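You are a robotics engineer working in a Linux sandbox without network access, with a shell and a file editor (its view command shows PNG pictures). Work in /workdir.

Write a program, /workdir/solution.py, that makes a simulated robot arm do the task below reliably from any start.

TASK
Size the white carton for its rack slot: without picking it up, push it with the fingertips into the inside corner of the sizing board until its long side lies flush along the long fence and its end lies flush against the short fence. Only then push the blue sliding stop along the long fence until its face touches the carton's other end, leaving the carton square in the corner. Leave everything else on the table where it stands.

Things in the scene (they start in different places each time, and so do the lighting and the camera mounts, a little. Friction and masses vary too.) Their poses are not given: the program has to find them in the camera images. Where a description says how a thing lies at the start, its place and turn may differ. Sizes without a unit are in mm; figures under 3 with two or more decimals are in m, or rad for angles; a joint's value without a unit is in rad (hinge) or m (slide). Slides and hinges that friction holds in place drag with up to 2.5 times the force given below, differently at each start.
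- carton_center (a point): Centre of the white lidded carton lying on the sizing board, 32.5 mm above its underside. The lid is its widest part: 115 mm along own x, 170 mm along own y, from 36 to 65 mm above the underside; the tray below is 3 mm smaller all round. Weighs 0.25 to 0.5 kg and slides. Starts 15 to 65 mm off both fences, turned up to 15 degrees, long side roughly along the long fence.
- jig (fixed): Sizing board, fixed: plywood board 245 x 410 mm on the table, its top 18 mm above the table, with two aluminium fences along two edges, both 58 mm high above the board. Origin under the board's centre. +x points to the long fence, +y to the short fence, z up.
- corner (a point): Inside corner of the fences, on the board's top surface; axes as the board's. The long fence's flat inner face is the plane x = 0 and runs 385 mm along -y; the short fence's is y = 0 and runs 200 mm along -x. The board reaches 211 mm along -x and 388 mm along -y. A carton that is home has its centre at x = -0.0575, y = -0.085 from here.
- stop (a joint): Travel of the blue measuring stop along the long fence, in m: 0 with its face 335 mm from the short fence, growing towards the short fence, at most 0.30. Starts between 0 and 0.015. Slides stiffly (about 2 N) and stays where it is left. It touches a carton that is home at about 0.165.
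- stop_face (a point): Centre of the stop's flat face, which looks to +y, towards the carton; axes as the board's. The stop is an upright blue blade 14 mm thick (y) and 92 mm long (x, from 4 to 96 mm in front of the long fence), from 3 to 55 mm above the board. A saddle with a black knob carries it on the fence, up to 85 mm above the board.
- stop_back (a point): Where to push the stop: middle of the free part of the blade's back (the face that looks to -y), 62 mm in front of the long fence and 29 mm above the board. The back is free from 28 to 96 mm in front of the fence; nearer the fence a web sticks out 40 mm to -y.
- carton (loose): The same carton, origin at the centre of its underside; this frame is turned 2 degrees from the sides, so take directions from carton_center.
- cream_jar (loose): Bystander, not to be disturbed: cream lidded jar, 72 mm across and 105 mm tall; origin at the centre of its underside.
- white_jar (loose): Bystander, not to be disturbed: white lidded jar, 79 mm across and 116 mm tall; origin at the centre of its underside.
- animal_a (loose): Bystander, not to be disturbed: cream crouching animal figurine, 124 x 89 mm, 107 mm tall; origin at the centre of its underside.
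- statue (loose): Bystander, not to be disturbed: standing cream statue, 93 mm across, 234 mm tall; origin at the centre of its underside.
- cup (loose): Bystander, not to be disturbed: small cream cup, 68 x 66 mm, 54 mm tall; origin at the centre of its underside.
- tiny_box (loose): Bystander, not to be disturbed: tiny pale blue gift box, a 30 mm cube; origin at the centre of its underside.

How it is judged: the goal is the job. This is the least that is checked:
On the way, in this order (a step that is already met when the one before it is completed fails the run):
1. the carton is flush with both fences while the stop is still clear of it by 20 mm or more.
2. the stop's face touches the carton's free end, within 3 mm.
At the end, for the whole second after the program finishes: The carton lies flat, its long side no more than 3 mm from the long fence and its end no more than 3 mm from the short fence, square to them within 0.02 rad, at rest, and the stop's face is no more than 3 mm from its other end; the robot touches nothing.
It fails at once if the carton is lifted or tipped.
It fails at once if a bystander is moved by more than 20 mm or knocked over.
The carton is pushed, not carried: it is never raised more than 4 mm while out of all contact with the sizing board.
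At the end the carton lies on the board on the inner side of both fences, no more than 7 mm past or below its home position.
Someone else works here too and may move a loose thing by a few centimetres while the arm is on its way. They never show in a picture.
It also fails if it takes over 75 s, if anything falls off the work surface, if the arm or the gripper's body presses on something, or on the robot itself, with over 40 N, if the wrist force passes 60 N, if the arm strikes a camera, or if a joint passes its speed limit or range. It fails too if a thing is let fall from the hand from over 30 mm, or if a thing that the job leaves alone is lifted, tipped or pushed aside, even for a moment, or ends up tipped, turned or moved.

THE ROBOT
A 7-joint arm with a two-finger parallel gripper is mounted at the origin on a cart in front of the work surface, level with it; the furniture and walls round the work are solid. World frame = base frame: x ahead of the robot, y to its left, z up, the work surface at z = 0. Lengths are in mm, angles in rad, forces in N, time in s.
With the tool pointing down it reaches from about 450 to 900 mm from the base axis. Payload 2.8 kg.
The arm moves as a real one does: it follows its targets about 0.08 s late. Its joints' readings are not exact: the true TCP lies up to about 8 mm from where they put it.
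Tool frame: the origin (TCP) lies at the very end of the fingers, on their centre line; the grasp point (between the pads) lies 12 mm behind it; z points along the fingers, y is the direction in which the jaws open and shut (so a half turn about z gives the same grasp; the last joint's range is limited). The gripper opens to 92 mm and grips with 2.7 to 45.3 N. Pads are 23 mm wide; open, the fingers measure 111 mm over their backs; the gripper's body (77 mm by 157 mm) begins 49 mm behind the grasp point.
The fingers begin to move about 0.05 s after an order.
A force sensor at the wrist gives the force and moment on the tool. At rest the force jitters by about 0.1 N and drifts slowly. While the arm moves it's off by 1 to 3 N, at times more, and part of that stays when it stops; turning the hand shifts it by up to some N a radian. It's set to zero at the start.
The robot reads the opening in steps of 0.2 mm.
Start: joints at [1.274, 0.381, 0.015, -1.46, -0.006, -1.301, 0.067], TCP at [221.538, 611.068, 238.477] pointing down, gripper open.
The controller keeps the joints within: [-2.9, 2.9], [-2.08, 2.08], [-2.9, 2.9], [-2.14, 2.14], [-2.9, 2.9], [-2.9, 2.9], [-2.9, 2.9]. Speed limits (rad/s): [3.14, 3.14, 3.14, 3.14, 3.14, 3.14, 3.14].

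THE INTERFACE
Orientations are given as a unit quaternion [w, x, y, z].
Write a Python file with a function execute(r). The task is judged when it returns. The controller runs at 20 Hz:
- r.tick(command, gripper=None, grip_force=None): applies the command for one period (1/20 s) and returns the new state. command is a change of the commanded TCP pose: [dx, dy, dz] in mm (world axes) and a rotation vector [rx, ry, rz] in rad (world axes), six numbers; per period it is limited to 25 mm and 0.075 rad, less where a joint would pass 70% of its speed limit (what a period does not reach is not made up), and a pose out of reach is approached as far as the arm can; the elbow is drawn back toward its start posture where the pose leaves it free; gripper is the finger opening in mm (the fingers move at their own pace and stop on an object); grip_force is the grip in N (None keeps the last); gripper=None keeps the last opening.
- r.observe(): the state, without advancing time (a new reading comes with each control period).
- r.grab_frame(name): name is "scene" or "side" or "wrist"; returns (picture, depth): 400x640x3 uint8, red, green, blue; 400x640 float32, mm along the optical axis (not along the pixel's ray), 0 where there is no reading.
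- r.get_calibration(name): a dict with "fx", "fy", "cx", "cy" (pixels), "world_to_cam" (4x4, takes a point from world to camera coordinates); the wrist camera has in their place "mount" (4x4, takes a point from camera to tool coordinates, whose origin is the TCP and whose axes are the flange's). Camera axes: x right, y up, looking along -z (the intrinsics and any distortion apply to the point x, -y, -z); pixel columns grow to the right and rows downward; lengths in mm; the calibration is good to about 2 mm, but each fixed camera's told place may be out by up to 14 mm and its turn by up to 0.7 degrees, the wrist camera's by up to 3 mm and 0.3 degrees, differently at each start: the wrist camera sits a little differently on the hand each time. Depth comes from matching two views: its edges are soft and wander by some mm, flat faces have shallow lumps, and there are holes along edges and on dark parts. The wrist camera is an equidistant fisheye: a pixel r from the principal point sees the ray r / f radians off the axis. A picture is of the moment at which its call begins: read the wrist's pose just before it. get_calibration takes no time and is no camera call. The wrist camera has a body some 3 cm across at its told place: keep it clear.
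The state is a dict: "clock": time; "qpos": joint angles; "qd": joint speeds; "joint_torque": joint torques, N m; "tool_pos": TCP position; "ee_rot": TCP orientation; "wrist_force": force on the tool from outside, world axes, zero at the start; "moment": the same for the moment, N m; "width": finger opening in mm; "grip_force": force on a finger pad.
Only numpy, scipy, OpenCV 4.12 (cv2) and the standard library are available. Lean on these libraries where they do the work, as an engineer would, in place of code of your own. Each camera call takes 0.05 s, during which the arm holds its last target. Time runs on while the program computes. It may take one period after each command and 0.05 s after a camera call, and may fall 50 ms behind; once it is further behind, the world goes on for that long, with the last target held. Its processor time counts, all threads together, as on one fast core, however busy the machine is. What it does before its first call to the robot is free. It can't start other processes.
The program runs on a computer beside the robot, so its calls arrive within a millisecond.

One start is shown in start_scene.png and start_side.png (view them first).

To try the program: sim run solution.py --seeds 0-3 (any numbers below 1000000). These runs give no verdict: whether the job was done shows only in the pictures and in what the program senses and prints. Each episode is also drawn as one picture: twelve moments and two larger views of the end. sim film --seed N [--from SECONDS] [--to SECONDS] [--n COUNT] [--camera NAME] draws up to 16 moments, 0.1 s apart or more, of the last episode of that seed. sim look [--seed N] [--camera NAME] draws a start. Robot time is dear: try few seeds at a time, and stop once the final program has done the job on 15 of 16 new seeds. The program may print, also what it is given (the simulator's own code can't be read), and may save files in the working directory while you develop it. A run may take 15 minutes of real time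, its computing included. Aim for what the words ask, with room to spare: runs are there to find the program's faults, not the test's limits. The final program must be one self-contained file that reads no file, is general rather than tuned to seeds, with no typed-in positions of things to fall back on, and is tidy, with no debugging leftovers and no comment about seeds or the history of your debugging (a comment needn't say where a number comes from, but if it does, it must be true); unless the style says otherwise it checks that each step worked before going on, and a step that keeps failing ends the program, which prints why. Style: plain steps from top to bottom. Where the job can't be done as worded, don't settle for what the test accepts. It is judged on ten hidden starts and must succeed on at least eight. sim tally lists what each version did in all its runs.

View /workdir/start_scene.png

View /workdir/start_side.png

```bash
cd /workdir; ls -la; sim --help; sim run --help; sim look --help; sim film --help; nproc; python3 -c "import matplotlib; print(matplotlib.__version__)"
```

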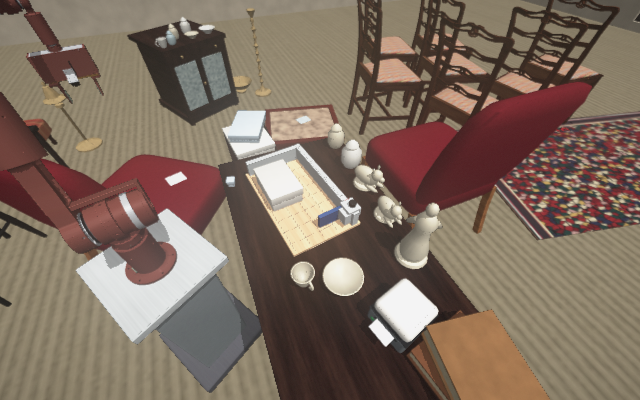

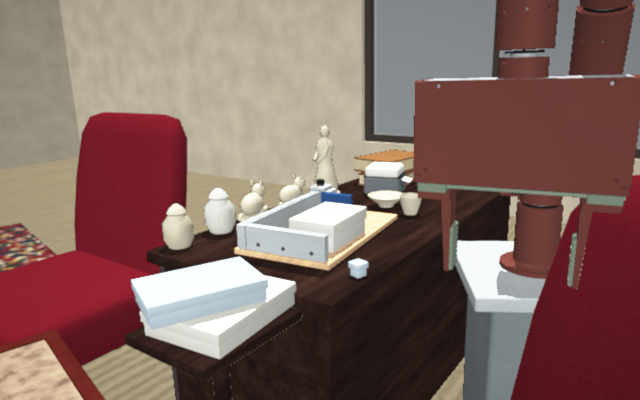

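```text
total 660
drwxr-xr-x  3 agent agent   4096 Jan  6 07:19 .
drwxr-xr-x 23 root  root    4096 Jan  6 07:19 ..
drwxr-xr-x  2 agent agent   4096 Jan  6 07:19 pics
-rw-r--r--  1 agent agent 373718 Jan  1  1970 start_scene.png
-rw-r--r--  1 agent agent 283823 Jan  1  1970 start_side.png
usage: sim [-h] {run,look,film,tally} ...

positional arguments:
  {run,look,film,tally}

options:
  -h, --help            show this help message and exit
usage: sim run [-h] [--seeds SEEDS] [--film] program

positional arguments:
  program

options:
  -h, --help     show this help message and exit
  --seeds SEEDS
  --film
usage: sim look [-h] [--seed SEED] [--camera CAMERA]

options:
  -h, --help       show this help message and exit
  --seed SEED
  --camera CAMERA
usage: sim film [-h] [--seed SEED] [--from START] [--to STOP] [--n N]
                [--camera CAMERA]

options:
  -h, --help       show this help message and exit
  --seed SEED
  --from START
  --to STOP
  --n N
  --camera CAMERA
4
Traceback (most recent call last):
  File "<string>", line 1, in <module>
    import matplotlib; print(matplotlib.__version__)
    ^^^^^^^^^^^^^^^^^
ModuleNotFoundError: No module named 'matplotlib'
```

```bash
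cd /workdir; mkdir -p d; cat > probe.py <<'E'
import numpy as np, pickle, time
def execute(r):
    s=r.observe(); print(s)
    out={'s':s}
    for n in ('scene','side','wrist'):
        out[n]=r.grab_frame(n); out[n+'_c']=r.get_calibration(n); print(n,out[n+'_c'])
    pickle.dump(out,open('d/p_%d.pkl'%(time.time()*1000),'wb'))
E
sim run probe.py --seeds 0-3; ls d pics; sim look --seed 1 --camera wrist
```

```text
seed 0: ran (1.45 s)
  peaks (forces smoothed over 0.04 s; joint_speed as a share of its limit): {'wrist_N': 0.01, 'joint_speed': 0.0}
  printed:
    {'clock': 0.0, 'qpos': array([ 1.27305933,  0.38090453,  0.01771243, -1.46254955, -0.00584008,
           -1.30084514,  0.06815281]), 'qd': array([-6.45636451e-04, -5.02523796e-04, -4.65822168e-04, -5.67110145e-05,
            1.49643885e-04,  6.87165527e-04,  5.01035321e-05]), 'joint_torque': array([-1.29504539e-02, -2.51574352e+01, -9.85550035e-01,  9.72530055e+00,
           -8.27210587e-01, -3.01740744e-01,  1.26787358e-02]), 'tool_pos': array([220.72442889, 610.34449171, 237.14774498]), 'ee_rot': array([ 4.58281279e-04,  8.18808980e-01,  5.74064346e-01, -1.33093455e-03]), 'wrist_force': array([0., 0., 0.]), 'moment': array([-0.00281752, -0.00182248, -0.00423799]), 'grip_force': 0.0, 'width': 91.546}
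    scene {'fx': 272.7950647068295, 'fy': 272.7950647068295, 'cx': 317.3138297036561, 'cy': 201.34039077051128, 'world_to_cam': array([[ 5.78506524e-01, -8.15120516e-01, -3.01454132e-02,
            -4.77685260e+02],
           [ 6.01522690e-01,  4.01367880e-01,  6.90705638e-01,
            -1.98337772e+02],
           [-5.50908936e-01, -4.17710868e-01,  7.22507422e-01,
            -7.95211004e+02],
           [ 0.00000000e+00,  0.00000000e+00,  0.00000000e+00,
             1.00000000e+00]])}
    side {'fx': 506.65512629209513, 'fy': 506.65512629209513, 'cx': 319.1718759190976, 'cy': 205.99492994562706, 'world_to_cam': array([[-9.93386356e-01, -1.14498252e-01, -8.58480031e-03,
             4.19583775e+02],
           [ 1.94166459e-02, -2.41207913e-01,  9.70279205e-01,
            -1.24007903e+02],
           [-1.13165994e-01,  9.63695436e-01,  2.41835822e-01,
            -1.03579685e+03],
           [ 0.00000000e+00,  0.00000000e+00,  0.00000000e+00,
             1.00000000e+00]])}
    wrist {'fx': 309.70691628693146, 'fy': 309.70691628693146, 'cx': 319.2491632943782, 'cy': 202.54057929932665, 'mount': array([[-4.65543394e-04,  9.50483577e-01,  3.10774442e-01,
             8.27508738e+01],
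           [ 9.99999267e-01,  9.51852615e-05,  1.20689147e-03,
            -1.73166725e+01],
           [ 1.11754938e-03,  3.10774776e-01, -9.50482924e-01,
            -1.43792544e+02],
           [ 0.00000000e+00,  0.00000000e+00,  0.00000000e+00,
             1.00000000e+00]])}
seed 1: ran (1.45 s)
  peaks (forces smoothed over 0.04 s; joint_speed as a share of its limit): {'wrist_N': 0.01, 'joint_speed': 0.0}
  printed:
    {'clock': 0.0, 'qpos': array([ 1.27306528,  0.38090998,  0.01770414, -1.46255547, -0.0058384 ,
           -1.30082941,  0.06814106]), 'qd': array([-0.0005546 , -0.00027131,  0.00072197,  0.00048188,  0.00022779,
            0.0002146 ,  0.00022847]), 'joint_torque': array([-1.11043850e-02, -2.51436987e+01, -9.78946395e-01,  9.74165233e+00,
           -8.14974282e-01, -2.96464963e-01,  1.24636591e-02]), 'tool_pos': array([220.72541234, 610.34593955, 237.14168785]), 'ee_rot': array([ 4.57447084e-04,  8.18806235e-01,  5.74068267e-01, -1.32883713e-03]), 'wrist_force': array([0., 0., 0.]), 'moment': array([ 0.0041821 , -0.00956844,  0.00283092]), 'grip_force': 0.0, 'width': 91.546}
    scene {'fx': 272.7950647068295, 'fy': 272.7950647068295, 'cx': 317.3138297036561, 'cy': 201.34039077051128, 'world_to_cam': array([[ 5.91546496e-01, -8.06252821e-01, -5.39739354e-03,
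            -4.83625523e+02],
           [ 5.75963222e-01,  4.17879881e-01,  7.02597162e-01,
            -2.13571688e+02],
           [-5.64215481e-01, -4.18727589e-01,  7.11567352e-01,
            -7.65495719e+02],
           [ 0.00000000e+00,  0.00000000e+00,  0.00000000e+00,
             1.00000000e+00]])}
    side {'fx': 506.65512629209513, 'fy': 506.65512629209513, 'cx': 319.1718759190976, 'cy': 205.99492994562706, 'world_to_cam': array([[-9.95474460e-01, -9.48967876e-02, -5.01983513e-03,
             4.17199167e+02],
           [ 1.97012260e-02, -2.57766990e-01,  9.66006232e-01,
            -1.28285630e+02],
           [-9.29648360e-02,  9.61535636e-01,  2.58470038e-01,
            -1.05452104e+03],
           [ 0.00000000e+00,  0.00000000e+00,  0.00000000e+00,
             1.00000000e+00]])}
    wrist {'fx': 309.70691628693146, 'fy': 309.70691628693146, 'cx': 319.2491632943782, 'cy': 202.54057929932665, 'mount': array([[-4.65543394e-04,  9.50483577e-01,  3.10774442e-01,
             8.27506205e+01],
           [ 9.99999267e-01,  9.51852615e-05,  1.20689147e-03,
            -1.73140751e+01],
           [ 1.11754938e-03,  3.10774776e-01, -9.50482924e-01,
            -1.43792742e+02],
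           [ 0.00000000e+00,  0.00000000e+00,  0.00000000e+00,
             1.00000000e+00]])}
seed 2: ran (1.45 s)
  peaks (forces smoothed over 0.04 s; joint_speed as a share of its limit): {'wrist_N': 0.01, 'joint_speed': 0.0}
  printed:
    {'clock': 0.0, 'qpos': array([ 1.27307328,  0.38091019,  0.01770797, -1.4625501 , -0.00584487,
           -1.30082464,  0.06814502]), 'qd': array([ 3.65034330e-04, -2.29143298e-05,  4.22881655e-04, -5.10587858e-04,
            1.50938513e-04, -1.03070784e-04,  3.60200770e-05]), 'joint_torque': array([-1.31982658e-02, -2.51563072e+01, -9.99476690e-01,  9.72515072e+00,
           -8.23447324e-01, -3.00808466e-01, -2.17946736e-03]), 'tool_pos': array([220.72129601, 610.35181181, 237.14415432]), 'ee_rot': array([ 4.56201249e-04,  8.18803574e-01,  5.74072075e-01, -1.32344782e-03]), 'wrist_force': array([0., 0., 0.]), 'moment': array([ 0.00105325,  0.00549485, -0.0029927 ]), 'grip_force': 0.0, 'width': 91.546}
    scene {'fx': 272.7950647068295, 'fy': 272.7950647068295, 'cx': 317.3138297036561, 'cy': 201.34039077051128, 'world_to_cam': array([[ 5.93284189e-01, -8.04985045e-01, -3.59840697e-03,
            -4.79820472e+02],
           [ 5.81786128e-01,  4.25685722e-01,  6.93048748e-01,
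            -1.84066897e+02],
           [-5.56362087e-01, -4.13268368e-01,  7.20881741e-01,
            -7.93415202e+02],
           [ 0.00000000e+00,  0.00000000e+00,  0.00000000e+00,
             1.00000000e+00]])}
    side {'fx': 506.65512629209513, 'fy': 506.65512629209513, 'cx': 319.1718759190976, 'cy': 205.99492994562706, 'world_to_cam': array([[-9.93172340e-01, -1.13040390e-01, -2.88196633e-02,
             4.51591962e+02],
           [ 9.41610633e-04, -2.54807560e-01,  9.66991324e-01,
            -1.22354912e+02],
           [-1.16652545e-01,  9.60361899e-01,  2.53174260e-01,
            -1.04178142e+03],
           [ 0.00000000e+00,  0.00000000e+00,  0.00000000e+00,
             1.00000000e+00]])}
    wrist {'fx': 309.70691628693146, 'fy': 309.70691628693146, 'cx': 319.2491632943782, 'cy': 202.54057929932665, 'mount': array([[-4.65543394e-04,  9.50483577e-01,  3.10774442e-01,
             8.27518180e+01],
           [ 9.99999267e-01,  9.51852615e-05,  1.20689147e-03,
            -1.73138339e+01],
           [ 1.11754938e-03,  3.10774776e-01, -9.50482924e-01,
            -1.43791553e+02],
           [ 0.00000000e+00,  0.00000000e+00,  0.00000000e+00,
             1.00000000e+00]])}
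seed 3: ran (1.45 s)
  peaks (forces smoothed over 0.04 s; joint_speed as a share of its limit): {'wrist_N': 0.01, 'joint_speed': 0.0}
  printed:
    {'clock': 0.0, 'qpos': array([ 1.27306751,  0.38090912,  0.01770203, -1.46255078, -0.0058304 ,
           -1.30083254,  0.06814689]), 'qd': array([ 4.00586966e-05,  9.99582827e-05, -7.30774809e-05, -3.65632765e-04,
           -1.50686841e-04, -6.36782259e-04, -4.51685096e-05]), 'joint_torque': array([ 7.47868488e-04, -2.51504413e+01, -9.92305011e-01,  9.71260582e+00,
           -8.23804449e-01, -2.92835454e-01,  1.53305267e-02]), 'tool_pos': array([220.72327844, 610.34742704, 237.14420508]), 'ee_rot': array([ 4.54011098e-04,  8.18808455e-01,  5.74065099e-01, -1.33006851e-03]), 'wrist_force': array([0., 0., 0.]), 'moment': array([-0.00278337, -0.00386938, -0.00591696]), 'grip_force': 0.0, 'width': 91.546}
    scene {'fx': 272.7950647068295, 'fy': 272.7950647068295, 'cx': 317.3138297036561, 'cy': 201.34039077051128, 'world_to_cam': array([[ 6.31315316e-01, -7.75202543e-01,  2.24051201e-02,
            -4.74472283e+02],
           [ 5.46120889e-01,  4.64895127e-01,  6.96867631e-01,
            -1.79856141e+02],
           [-5.50629591e-01, -4.27707304e-01,  7.16849716e-01,
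            -7.90508611e+02],
           [ 0.00000000e+00,  0.00000000e+00,  0.00000000e+00,
             1.00000000e+00]])}
    side {'fx': 506.65512629209513, 'fy': 506.65512629209513, 'cx': 319.1718759190976, 'cy': 205.99492994562706, 'world_to_cam': array([[-9.91023449e-01, -1.31266967e-01,  2.53279897e-02,
             4.22856543e+02],
           [ 5.70898145e-02, -2.44226989e-01,  9.68036121e-01,
            -1.48346700e+02],
           [-1.20885387e-01,  9.60792465e-01,  2.49528680e-01,
            -1.04309412e+03],
           [ 0.00000000e+00,  0.00000000e+00,  0.00000000e+00,
             1.00000000e+00]])}
    wrist {'fx': 309.70691628693146, 'fy': 309.70691628693146, 'cx': 319.2491632943782, 'cy': 202.54057929932665, 'mount': array([[-4.65543394e-04,  9.50483577e-01,  3.10774442e-01,
             8.27505507e+01],
           [ 9.99999267e-01,  9.51852615e-05,  1.20689147e-03,
            -1.73160458e+01],
           [ 1.11754938e-03,  3.10774776e-01, -9.50482924e-01,
            -1.43792851e+02],
           [ 0.00000000e+00,  0.00000000e+00,  0.00000000e+00,
             1.00000000e+00]])}
4 run
d:
p_1799220000058.pkl
p_1799220000140.pkl
p_1799220000144.pkl
p_1799220000206.pkl

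pics:
picture: /workdir/pics/look_1.png
```

```bash
cd /workdir; cat > v.py <<'E'
import numpy as np,pickle,glob,cv2
fs=sorted(glob.glob('d/p_*.pkl'))
def cloud(d,c):
    v,u=np.mgrid[:400,:640]
    P=np.stack([(u-c['cx'])/c['fx']*d,-(v-c['cy'])/c['fy']*d,-d],-1)
    T=np.linalg.inv(c['world_to_cam']); return P@T[:3,:3].T+T[:3,3],T[:3,3]
rows=[]
for f in fs:
    o=pickle.load(open(f,'rb'))
    im,d=o['scene']; P,cp=cloud(d,o['scene_c']); print(cp, cloud(o['side'][1],o['side_c'])[1])
    top=np.zeros((500,400,3),np.uint8); hm=top.copy()
    m=(d>0)&(P[...,2]>-40)&(P[...,2]<400)
    p=P[m];c=im[m];i=np.argsort(p[:,2])
    col=cv2.applyColorMap(np.clip((p[:,2]+20)*1.8,0,255).astype(np.uint8),cv2.COLORMAP_JET)[:,0]
    for k in i:
        q=(int((p[k,0]-200)/2),int((500-p[k,1])/2))
        cv2.circle(top,q,1,c[k,::-1].tolist(),-1);cv2.circle(hm,q,1,col[k].tolist(),-1)
    rows.append(np.vstack([top,hm,cv2.resize(im[110:300,220:420,::-1],(400,380),interpolation=cv2.INTER_CUBIC)]))
cv2.imwrite('pics/a.png',np.hstack(rows))
E
python3 v.py
```

View /workdir/pics/a.png

View /workdir/pics/look_1.png

```text
[ -37.51261824 -622.30418423  702.64240497] [ 301.43499994 1021.47379584  393.17675509]
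[ -42.44013867 -641.93292365  697.13885047] [ 301.99963402 1016.32262079  374.41711591]
[ -49.66867062 -635.78705948  697.79927507] [ 327.09740345 1020.35835378  395.08310562]
[ -22.80811422 -621.21130795  692.14630697] [ 319.80512407 1020.48262102  398.58108272]
```

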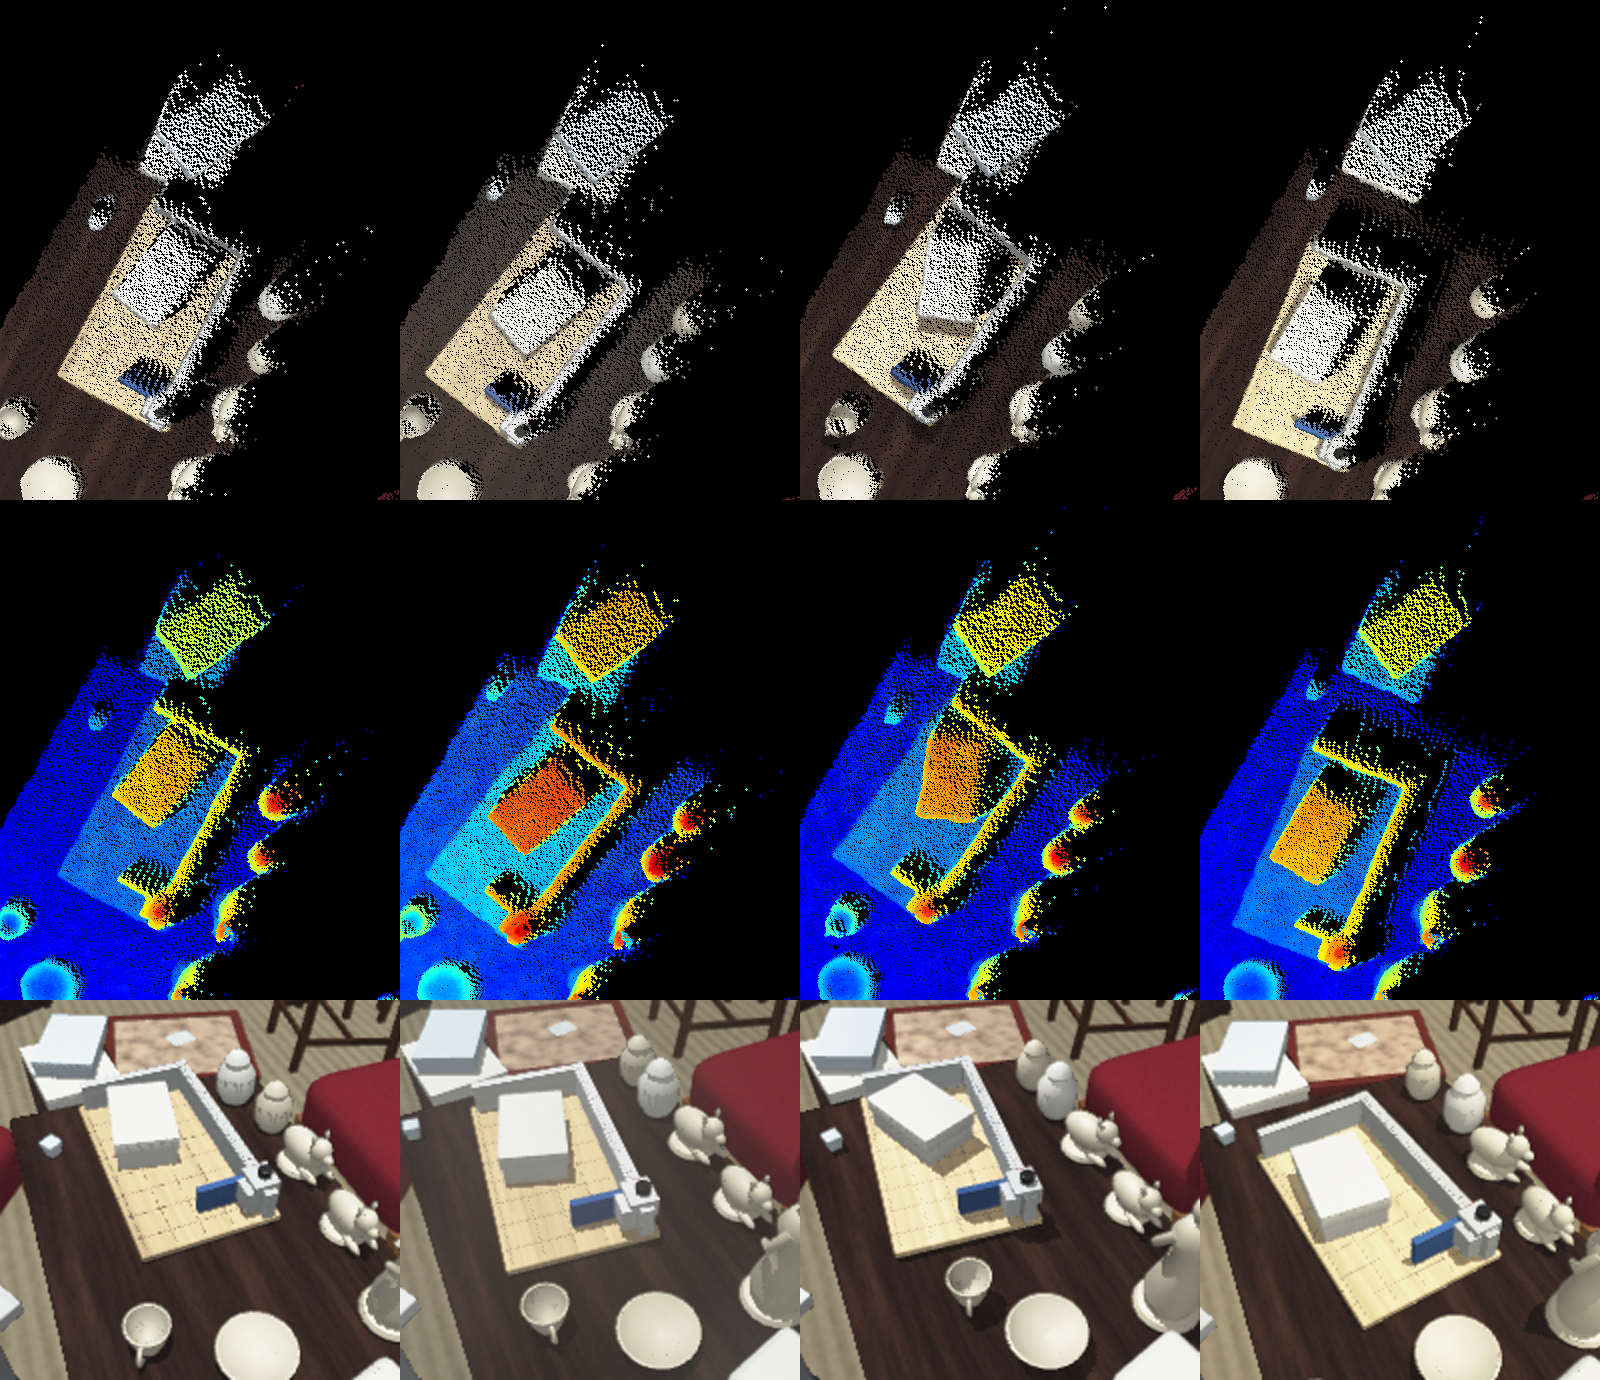

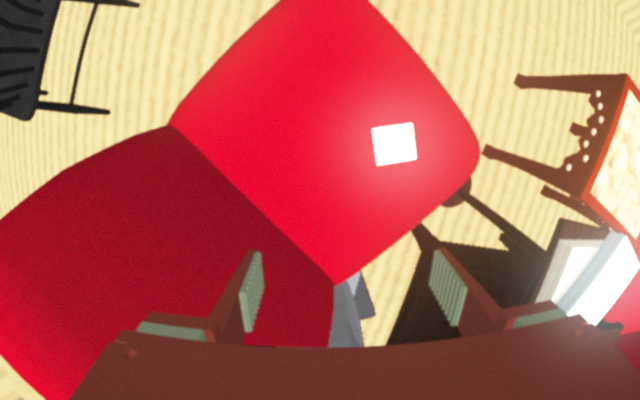

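```bash
cd /workdir; cat > probe2.py <<'E'
import numpy as np, pickle, time
from scipy.spatial.transform import Rotation as Ro
def R_of(s): return Ro.from_quat(np.roll(s['ee_rot'],-1))
def down(h,t=0): return Ro.from_euler('z',h)*Ro.from_euler('y',t)*Ro.from_euler('x',np.pi)
def execute(r):
    s=r.observe(); st={'p':s['tool_pos'].copy(),'R':R_of(s)}; log=[]; shots=[]
    def go(p,R,T,g=None):
        p0,R0=st['p'],st['R']; p=np.array(p,float); rv=(R*R0.inv()).as_rotvec(); n=int(T*20); a0=0
        for i in range(1,n+1):
            u=i/n; a=u*u*(3-2*u)
            log.append(r.tick(np.r_[(p-p0)*(a-a0),rv*(a-a0)],g)); a0=a
        for i in range(8): log.append(r.tick(np.zeros(6)))
        st['p'],st['R']=p,R
        s=log[-1]; print(p,s['tool_pos'].round(1),s['qpos'].round(2),s['wrist_force'].round(1))
    def shot():
        s=r.observe(); shots.append((s,r.grab_frame('wrist'),r.grab_frame('side'),r.grab_frame('scene')))
    shot()
    go([480,350,320],down(.5),1.5)
    go([490,-120,300],down(-.5),2);shot()
    go([490,-120,200],down(-.5),1);shot()
    go([480,-80,140],down(-.5),1);shot()
    go([500,-200,200],down(1.07),2,0);shot()
    go([480,-80,150],down(-.5,.3),2,92);shot()
    go([330,-60,150],down(-.5,.3),2);shot()
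    pickle.dump((log,shots,{n:r.get_calibration(n) for n in('wrist','side','scene')}),open('d/q_%d.pkl'%(time.time()*1000),'wb'))
E
sim run probe2.py --seeds 3; ls pics
```

```text
seed 3: ran (16.72 s, 0.07 s of it while the program computed)
  peaks (forces smoothed over 0.04 s; joint_speed as a share of its limit): {'wrist_N': 1.21, 'joint_speed': 0.43}
  printed:
    [480. 350. 320.] [480.4 352.3 320.7] [ 0.85  0.27 -0.19 -1.44  0.05 -1.43  0.16] [-0.2 -0.2 -0.2]
    [ 490. -120.  300.] [ 492.1 -118.4  301.7] [ 0.21  0.13 -0.4  -1.66  0.05 -1.36  0.31] [-0.5 -0.4  0.2]
    [ 490. -120.  200.] [ 490.9 -119.2  200.5] [ 0.09  0.17 -0.27 -1.83  0.05 -1.15  0.3 ] [-0.3 -0.4 -0.3]
    [480. -80. 140.] [480.9 -78.6 141.1] [ 0.11  0.19 -0.2  -1.94  0.04 -1.01  0.38] [ 0.1 -0.4 -0.5]
    [ 500. -200.  200.] [ 500.3 -199.9  201.2] [-0.24  0.2  -0.08 -1.78  0.02 -1.16 -1.39] [ 0.2  0.1 -0.2]
    [480. -80. 150.] [481.1 -78.7 150.4] [-0.04  0.33 -0.12 -1.75  0.14 -1.34  0.29] [ 0.  -0.4 -0.3]
    [330. -60. 150.] [330.9 -59.3 151.3] [ 0.01  0.05 -0.16 -2.09  0.11 -1.28  0.3 ] [ 0.  -0.5 -0.3]
seed 3 drawn, picture: /workdir/pics/film_5_3.png
1 run
a.png
film_5_3.png
look_1.png
```

```bash
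cd /workdir; cat > v2.py <<'E'
import numpy as np,pickle,glob,cv2
from scipy.spatial.transform import Rotation as Ro
from scipy.optimize import least_squares
log,shots,cal=pickle.load(open(sorted(glob.glob('d/q_*.pkl'))[-1],'rb'))
def fk(q,p):
    T=np.eye(3);x=np.zeros(3)
    ax='zyzyzyz';sg=[1,1,1,-1,1,-1,1]
    for i in range(7):
        x=x+T@np.array([p[4+i],0,{1:p[0],3:p[1],5:p[2]}.get(i,0)])
        T=T@Ro.from_euler(ax[i],sg[i]*q[i]).as_matrix()
    return x+T@[0,0,p[3]]
res=least_squares(lambda p:np.concatenate([fk(s['qpos'],p)-s['tool_pos'] for s in log[::5]]),[300,450,450,300]+[0]*7)
print(res.x.round(1),np.abs(res.fun).max())
rows=[]
for s,w,_,_ in shots[1:]:
    im,d=w; print(d[d>0].min(),(d>0).mean())
    dc=cv2.applyColorMap(np.clip(d/2.2,0,255).astype(np.uint8),cv2.COLORMAP_JET);dc[d==0]=0
    rows.append(np.hstack([im[...,::-1],dc]))
cv2.imwrite('pics/a.png',np.vstack(rows[:3]));cv2.imwrite('pics/b.png',np.vstack(rows[3:]))
E
python3 v2.py
```

View /workdir/pics/a.png

View /workdir/pics/b.png

View /workdir/pics/film_5_3.png

```text
[ 121.1  559.7  477.1  303.1    8.3  -29.3 -101.8   83.4  228.1 -252.4
   -6.9] 37.694326888949206
50.000275 0.939921875
50.00175 0.9450546875
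50.000565 0.94588671875
50.00027 0.95265234375
50.00027 0.94848828125
50.000736 0.940828125
```

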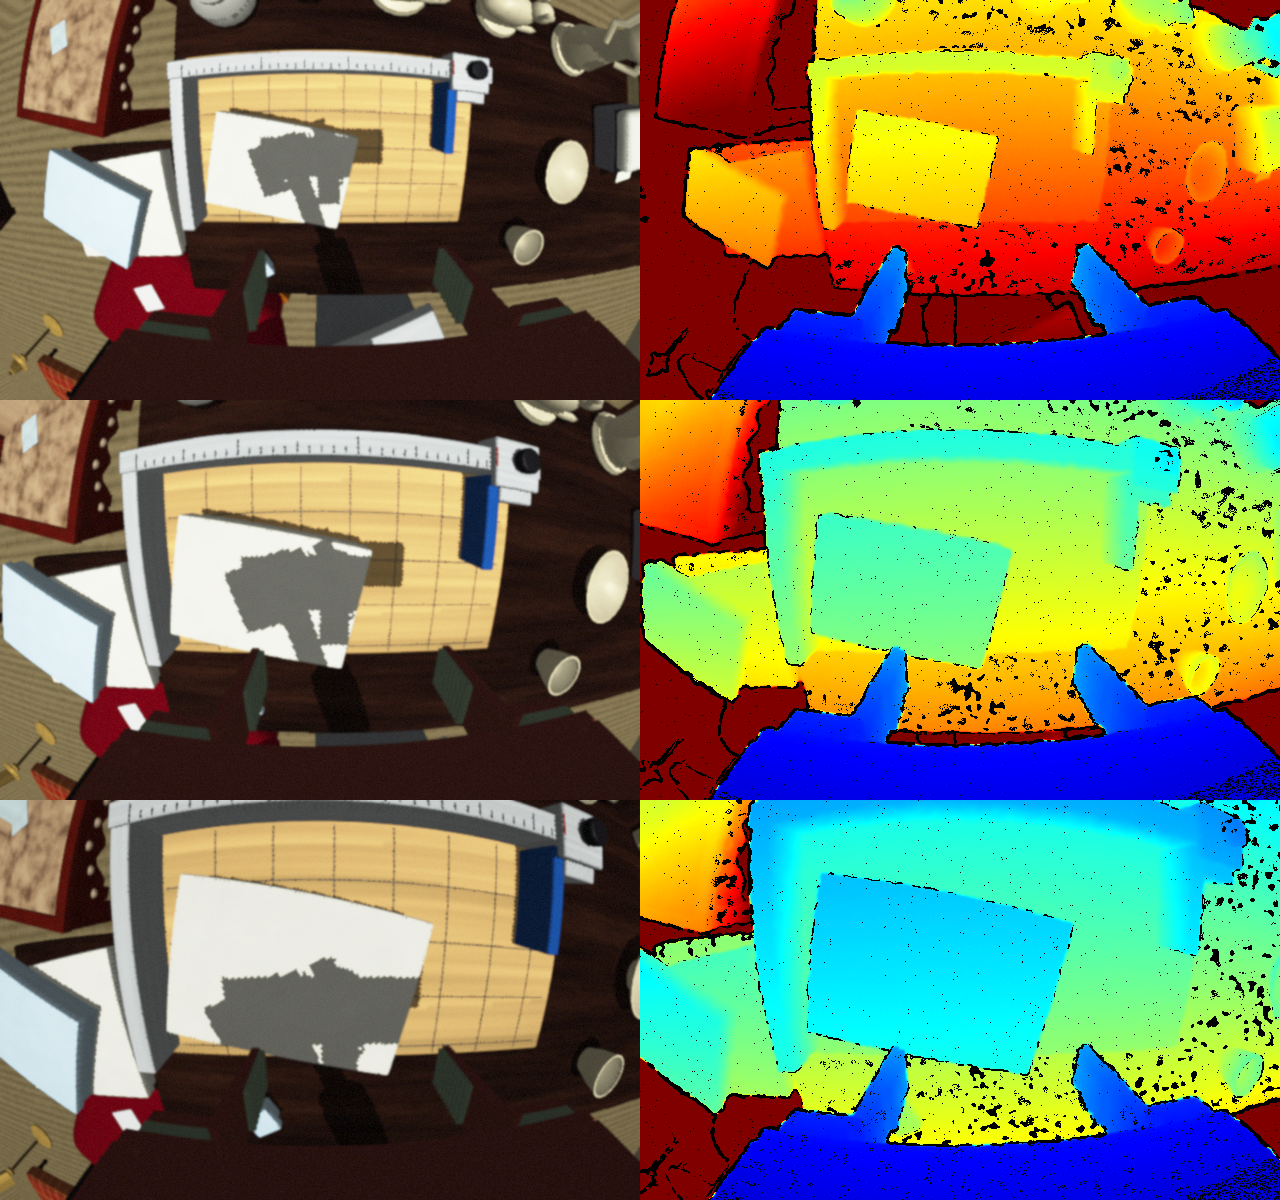

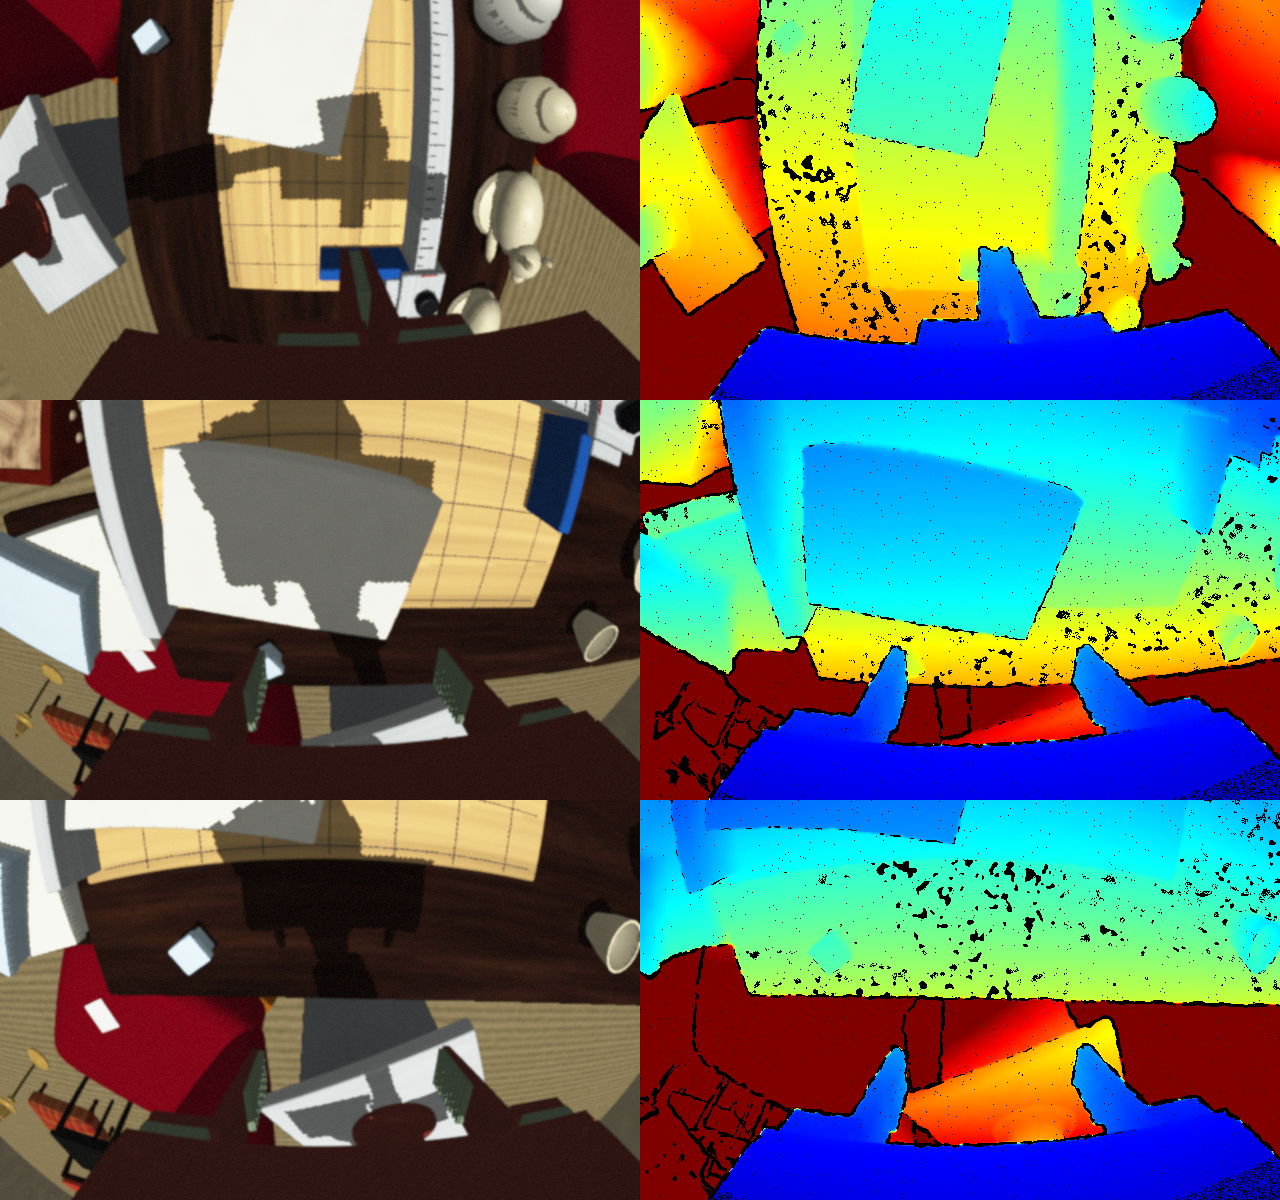

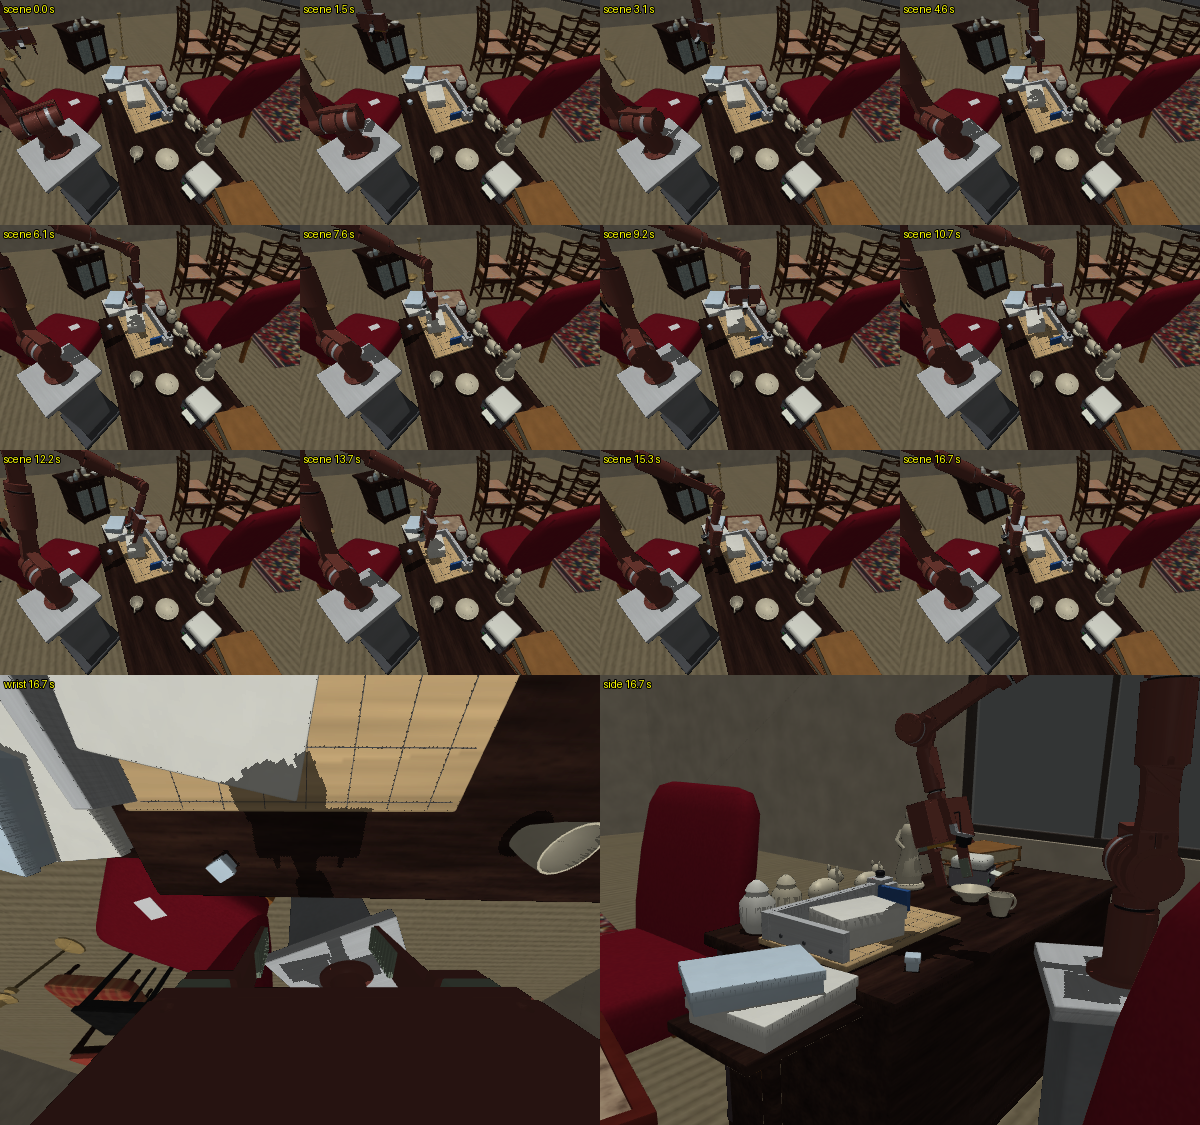

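```bash
cd /workdir; cat > v3.py <<'E'
import numpy as np,pickle,glob,cv2,itertools
from scipy.spatial.transform import Rotation as Ro
from scipy.optimize import least_squares
np.set_printoptions(suppress=True,linewidth=150)
log,shots,cal=pickle.load(open(sorted(glob.glob('d/q_*.pkl'))[-1],'rb'))
def Rs(q,sg):
    T=np.eye(3);o=[T]
    for i in range(7):
        T=T@Ro.from_euler('zyzyzyz'[i],sg[i]*q[i]).as_matrix();o.append(T)
    return o
L=log[::5]
for s3,s5 in itertools.product((1,-1),(1,-1)):
    sg=[1,1,s3,-1,s5,-1,1]
    A=np.vstack([np.hstack(Rs(s['qpos'],sg)[:7]) for s in L]);b=np.concatenate([s['tool_pos'] for s in L])
    x=np.linalg.lstsq(A,b,rcond=1e-6)[0];print(sg,np.abs(A@x-b).max(),x.reshape(-1,3).round(1).tolist())
c=cal['wrist']
v,u=np.mgrid[:400,:640];a=(u-c['cx'])/c['fx'];b=(v-c['cy'])/c['fy'];th=np.hypot(a,b);k=np.tan(th)/th
ray=np.stack([a*k,-b*k,-np.ones_like(a)],-1)
rows=[]
for s,(im,d),_,_ in shots[1:5]:
    Pt=(ray*d[...,None])@c['mount'][:3,:3].T+c['mount'][:3,3]
    P=Pt@Ro.from_quat(np.roll(s['ee_rot'],-1)).as_matrix().T+s['tool_pos']
    if len(rows) in(0,3):
      for z in range(-65,5,5):
        m=(d>0)&(abs(Pt[...,2]-z)<2.5)&(abs(Pt[...,0])<45)&(Pt[...,1]>0)&(Pt[...,1]<90)
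        if m.sum()>3: print(z,np.percentile(Pt[m][:,0],[5,50,95]).round(1),np.percentile(Pt[m][:,1],[2,98]).round(1))
    m=(d>0)&(P[...,2]>-20)&(P[...,2]<120)&(Pt[...,2]>10)
    p=P[m];cc=im[m];i=np.argsort(p[:,2]);p=p[i];cc=cc[i]
    h,e=np.histogram(p[:,2],np.arange(-10,110,2));print(dict(zip(e,h)).values())
    q=(p[:,:2]-[480,-130])@np.array([[np.cos(-.38),-np.sin(-.38)],[np.sin(-.38),np.cos(-.38)]])
    x=(q[:,0]*1.4+230).astype(int);y=(380-q[:,1]*1.4).astype(int);ok=(x>0)&(x<499)&(y>0)&(y<759)
    top=np.zeros((760,500,3),np.uint8);hm=top.copy()
    col=cv2.applyColorMap(np.clip((p[:,2]+10)*2.2,0,255).astype(np.uint8),cv2.COLORMAP_JET)[:,0]
    for dx in(0,1):
      for dy in(0,1):
        top[y[ok]+dy,x[ok]+dx]=cc[ok][:,::-1];hm[y[ok]+dy,x[ok]+dx]=col[ok]
    rows.append(np.vstack([top,hm]))
cv2.imwrite('pics/a.png',np.hstack(rows))
E
python3 v3.py | sed 's/np.int64//g'
```

View /workdir/pics/a.png

```text
[1, 1, 1, -1, 1, -1, 1] 2.2168933355715126e-12 [[0.0, -0.0, 105.3], [0.0, 33.5, 105.3], [0.0, 33.5, 243.8], [-0.0, -33.9, 243.8], [-0.0, -33.9, 241.9], [-0.0, -20.0, 241.9], [0.0, -20.0, 295.4]]
[1, 1, 1, -1, -1, -1, 1] 2.257655164407552 [[-1.1, -0.5, 103.7], [7.4, 33.0, 103.7], [-7.3, 33.0, 244.2], [5.2, -58.4, 244.2], [583.4, -58.4, 241.9], [-582.7, 4.6, 241.9], [4.6, 4.6, 293.2]]
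[1, 1, -1, -1, 1, -1, 1] 32.15767827486253 [[1.4, 13.8, 56.8], [-12.0, -163.6, 56.8], [954.4, -163.6, 247.8], [-933.0, 175.6, 247.8], [-233.9, 175.6, 235.1], [184.3, -43.5, 235.1], [9.5, -43.5, 253.6]]
[1, 1, -1, -1, -1, -1, 1] 31.88848414701748 [[0.9, 12.8, 56.4], [-6.3, -163.3, 56.4], [950.0, -163.3, 248.1], [-933.1, 121.3, 248.1], [648.0, 121.3, 234.7], [-694.5, 10.4, 234.7], [8.7, 10.4, 253.1]]
-65 [ 5.7 11.3 17. ] [18.4 77.1]
-60 [ 1.8 10.6 13. ] [38.8 72.4]
-55 [-2.6  8.5 13. ] [40.5 57.6]
-50 [-7.2  6.  12.7] [35.6 57.9]
-45 [-7.8  4.6 12.2] [47.9 57.1]
-40 [-8.7  4.1 12.2] [45.6 54.9]
-35 [-8.2  6.  12.5] [45.5 64.9]
-30 [-9.5  4.6 12.1] [45.3 54.9]
-25 [-10.    6.   12.1] [45.2 59.2]
-20 [-9.1  5.9 12. ] [45.6 57.2]
-15 [-9.   4.8 11.9] [45.4 59.4]
-10 [-12.2   3.3  11.9] [45.2 62.4]
-5 [-14.3   7.1  12.2] [45.4 57.2]
0 [-35.3  -2.   10.7] [47.2 71. ]
dict_values([(226), (214), (947), (3228), (5556), (10081), (15511), (10029), (7261), (4590), (1136), (714), (788), (774), (1127), (5622), (9787), (6911), (2114), (1007), (1784), (2696), (951), (530), (532), (495), (496), (501), (530), (551), (524), (470), (461), (466), (486), (454), (554), (578), (598), (673), (788), (2614), (4106), (1392), (870), (1660), (3660), (1985), (2145), (8545), (2541), (802), (441), (323), (109), (69), (96), (77), (149)])
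dict_values([(209), (82), (109), (833), (2973), (7048), (18087), (12276), (7335), (5310), (1560), (610), (720), (759), (807), (5077), (13708), (12862), (4049), (1051), (1911), (3629), (1357), (719), (653), (723), (636), (719), (721), (776), (771), (749), (610), (615), (661), (682), (724), (719), (767), (824), (919), (2321), (4982), (1850), (1277), (1692), (6128), (4131), (1534), (14599), (6521), (1058), (183), (54), (47), (33), (38), (41), (78)])
dict_values([(300), (81), (103), (376), (1298), (5864), (16129), (10136), (2368), (438), (336), (342), (315), (311), (373), (4893), (15411), (15905), (6119), (1109), (1717), (4814), (2602), (894), (891), (909), (945), (1006), (989), (1025), (1102), (962), (841), (887), (867), (993), (1016), (1018), (1071), (1130), (1163), (1928), (5996), (2252), (1545), (1878), (4878), (3756), (1642), (22654), (15065), (1254), (187), (40), (49), (50), (58), (63), (112)])
-65 [ 6.  12.5 18.1] [ 3.  69.4]
-60 [ 1.7 11.7 13.4] [ 1.3 40.3]
-55 [-1.8 12.  13.2] [ 1.9 33. ]
-50 [-5.  11.3 12.9] [ 1.5 14.9]
-45 [-2.5 11.2 12.8] [ 1.8 37. ]
-40 [-1.2  8.6 12.6] [ 0.1 12.3]
-35 [ 8.3 12.1 13.1] [ 0.2 16. ]
-30 [ 3.8 12.3 13.1] [ 0.3 23.2]
-25 [-2.9 12.1 12.9] [ 0.1 39.2]
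-20 [-2.7 11.8 12.8] [ 0.3 29.9]
-15 [-2.1 11.4 12.4] [ 0.4 16.5]
-10 [ 3.2 11.5 12.5] [ 0.2 14. ]
-5 [-6.4 11.3 11.9] [ 0.6 27.6]
0 [-14.    9.3  10.9] [ 1.  19.6]
dict_values([(269), (274), (301), (806), (4468), (7115), (18683), (8509), (6924), (8004), (937), (512), (473), (478), (503), (2307), (16069), (13372), (1315), (614), (571), (840), (565), (494), (442), (450), (420), (449), (442), (489), (478), (505), (548), (570), (607), (583), (571), (640), (665), (697), (807), (798), (883), (965), (1193), (1465), (5183), (1466), (5166), (13811), (1233), (668), (905), (271), (273), (216), (254), (231), (240)])
```

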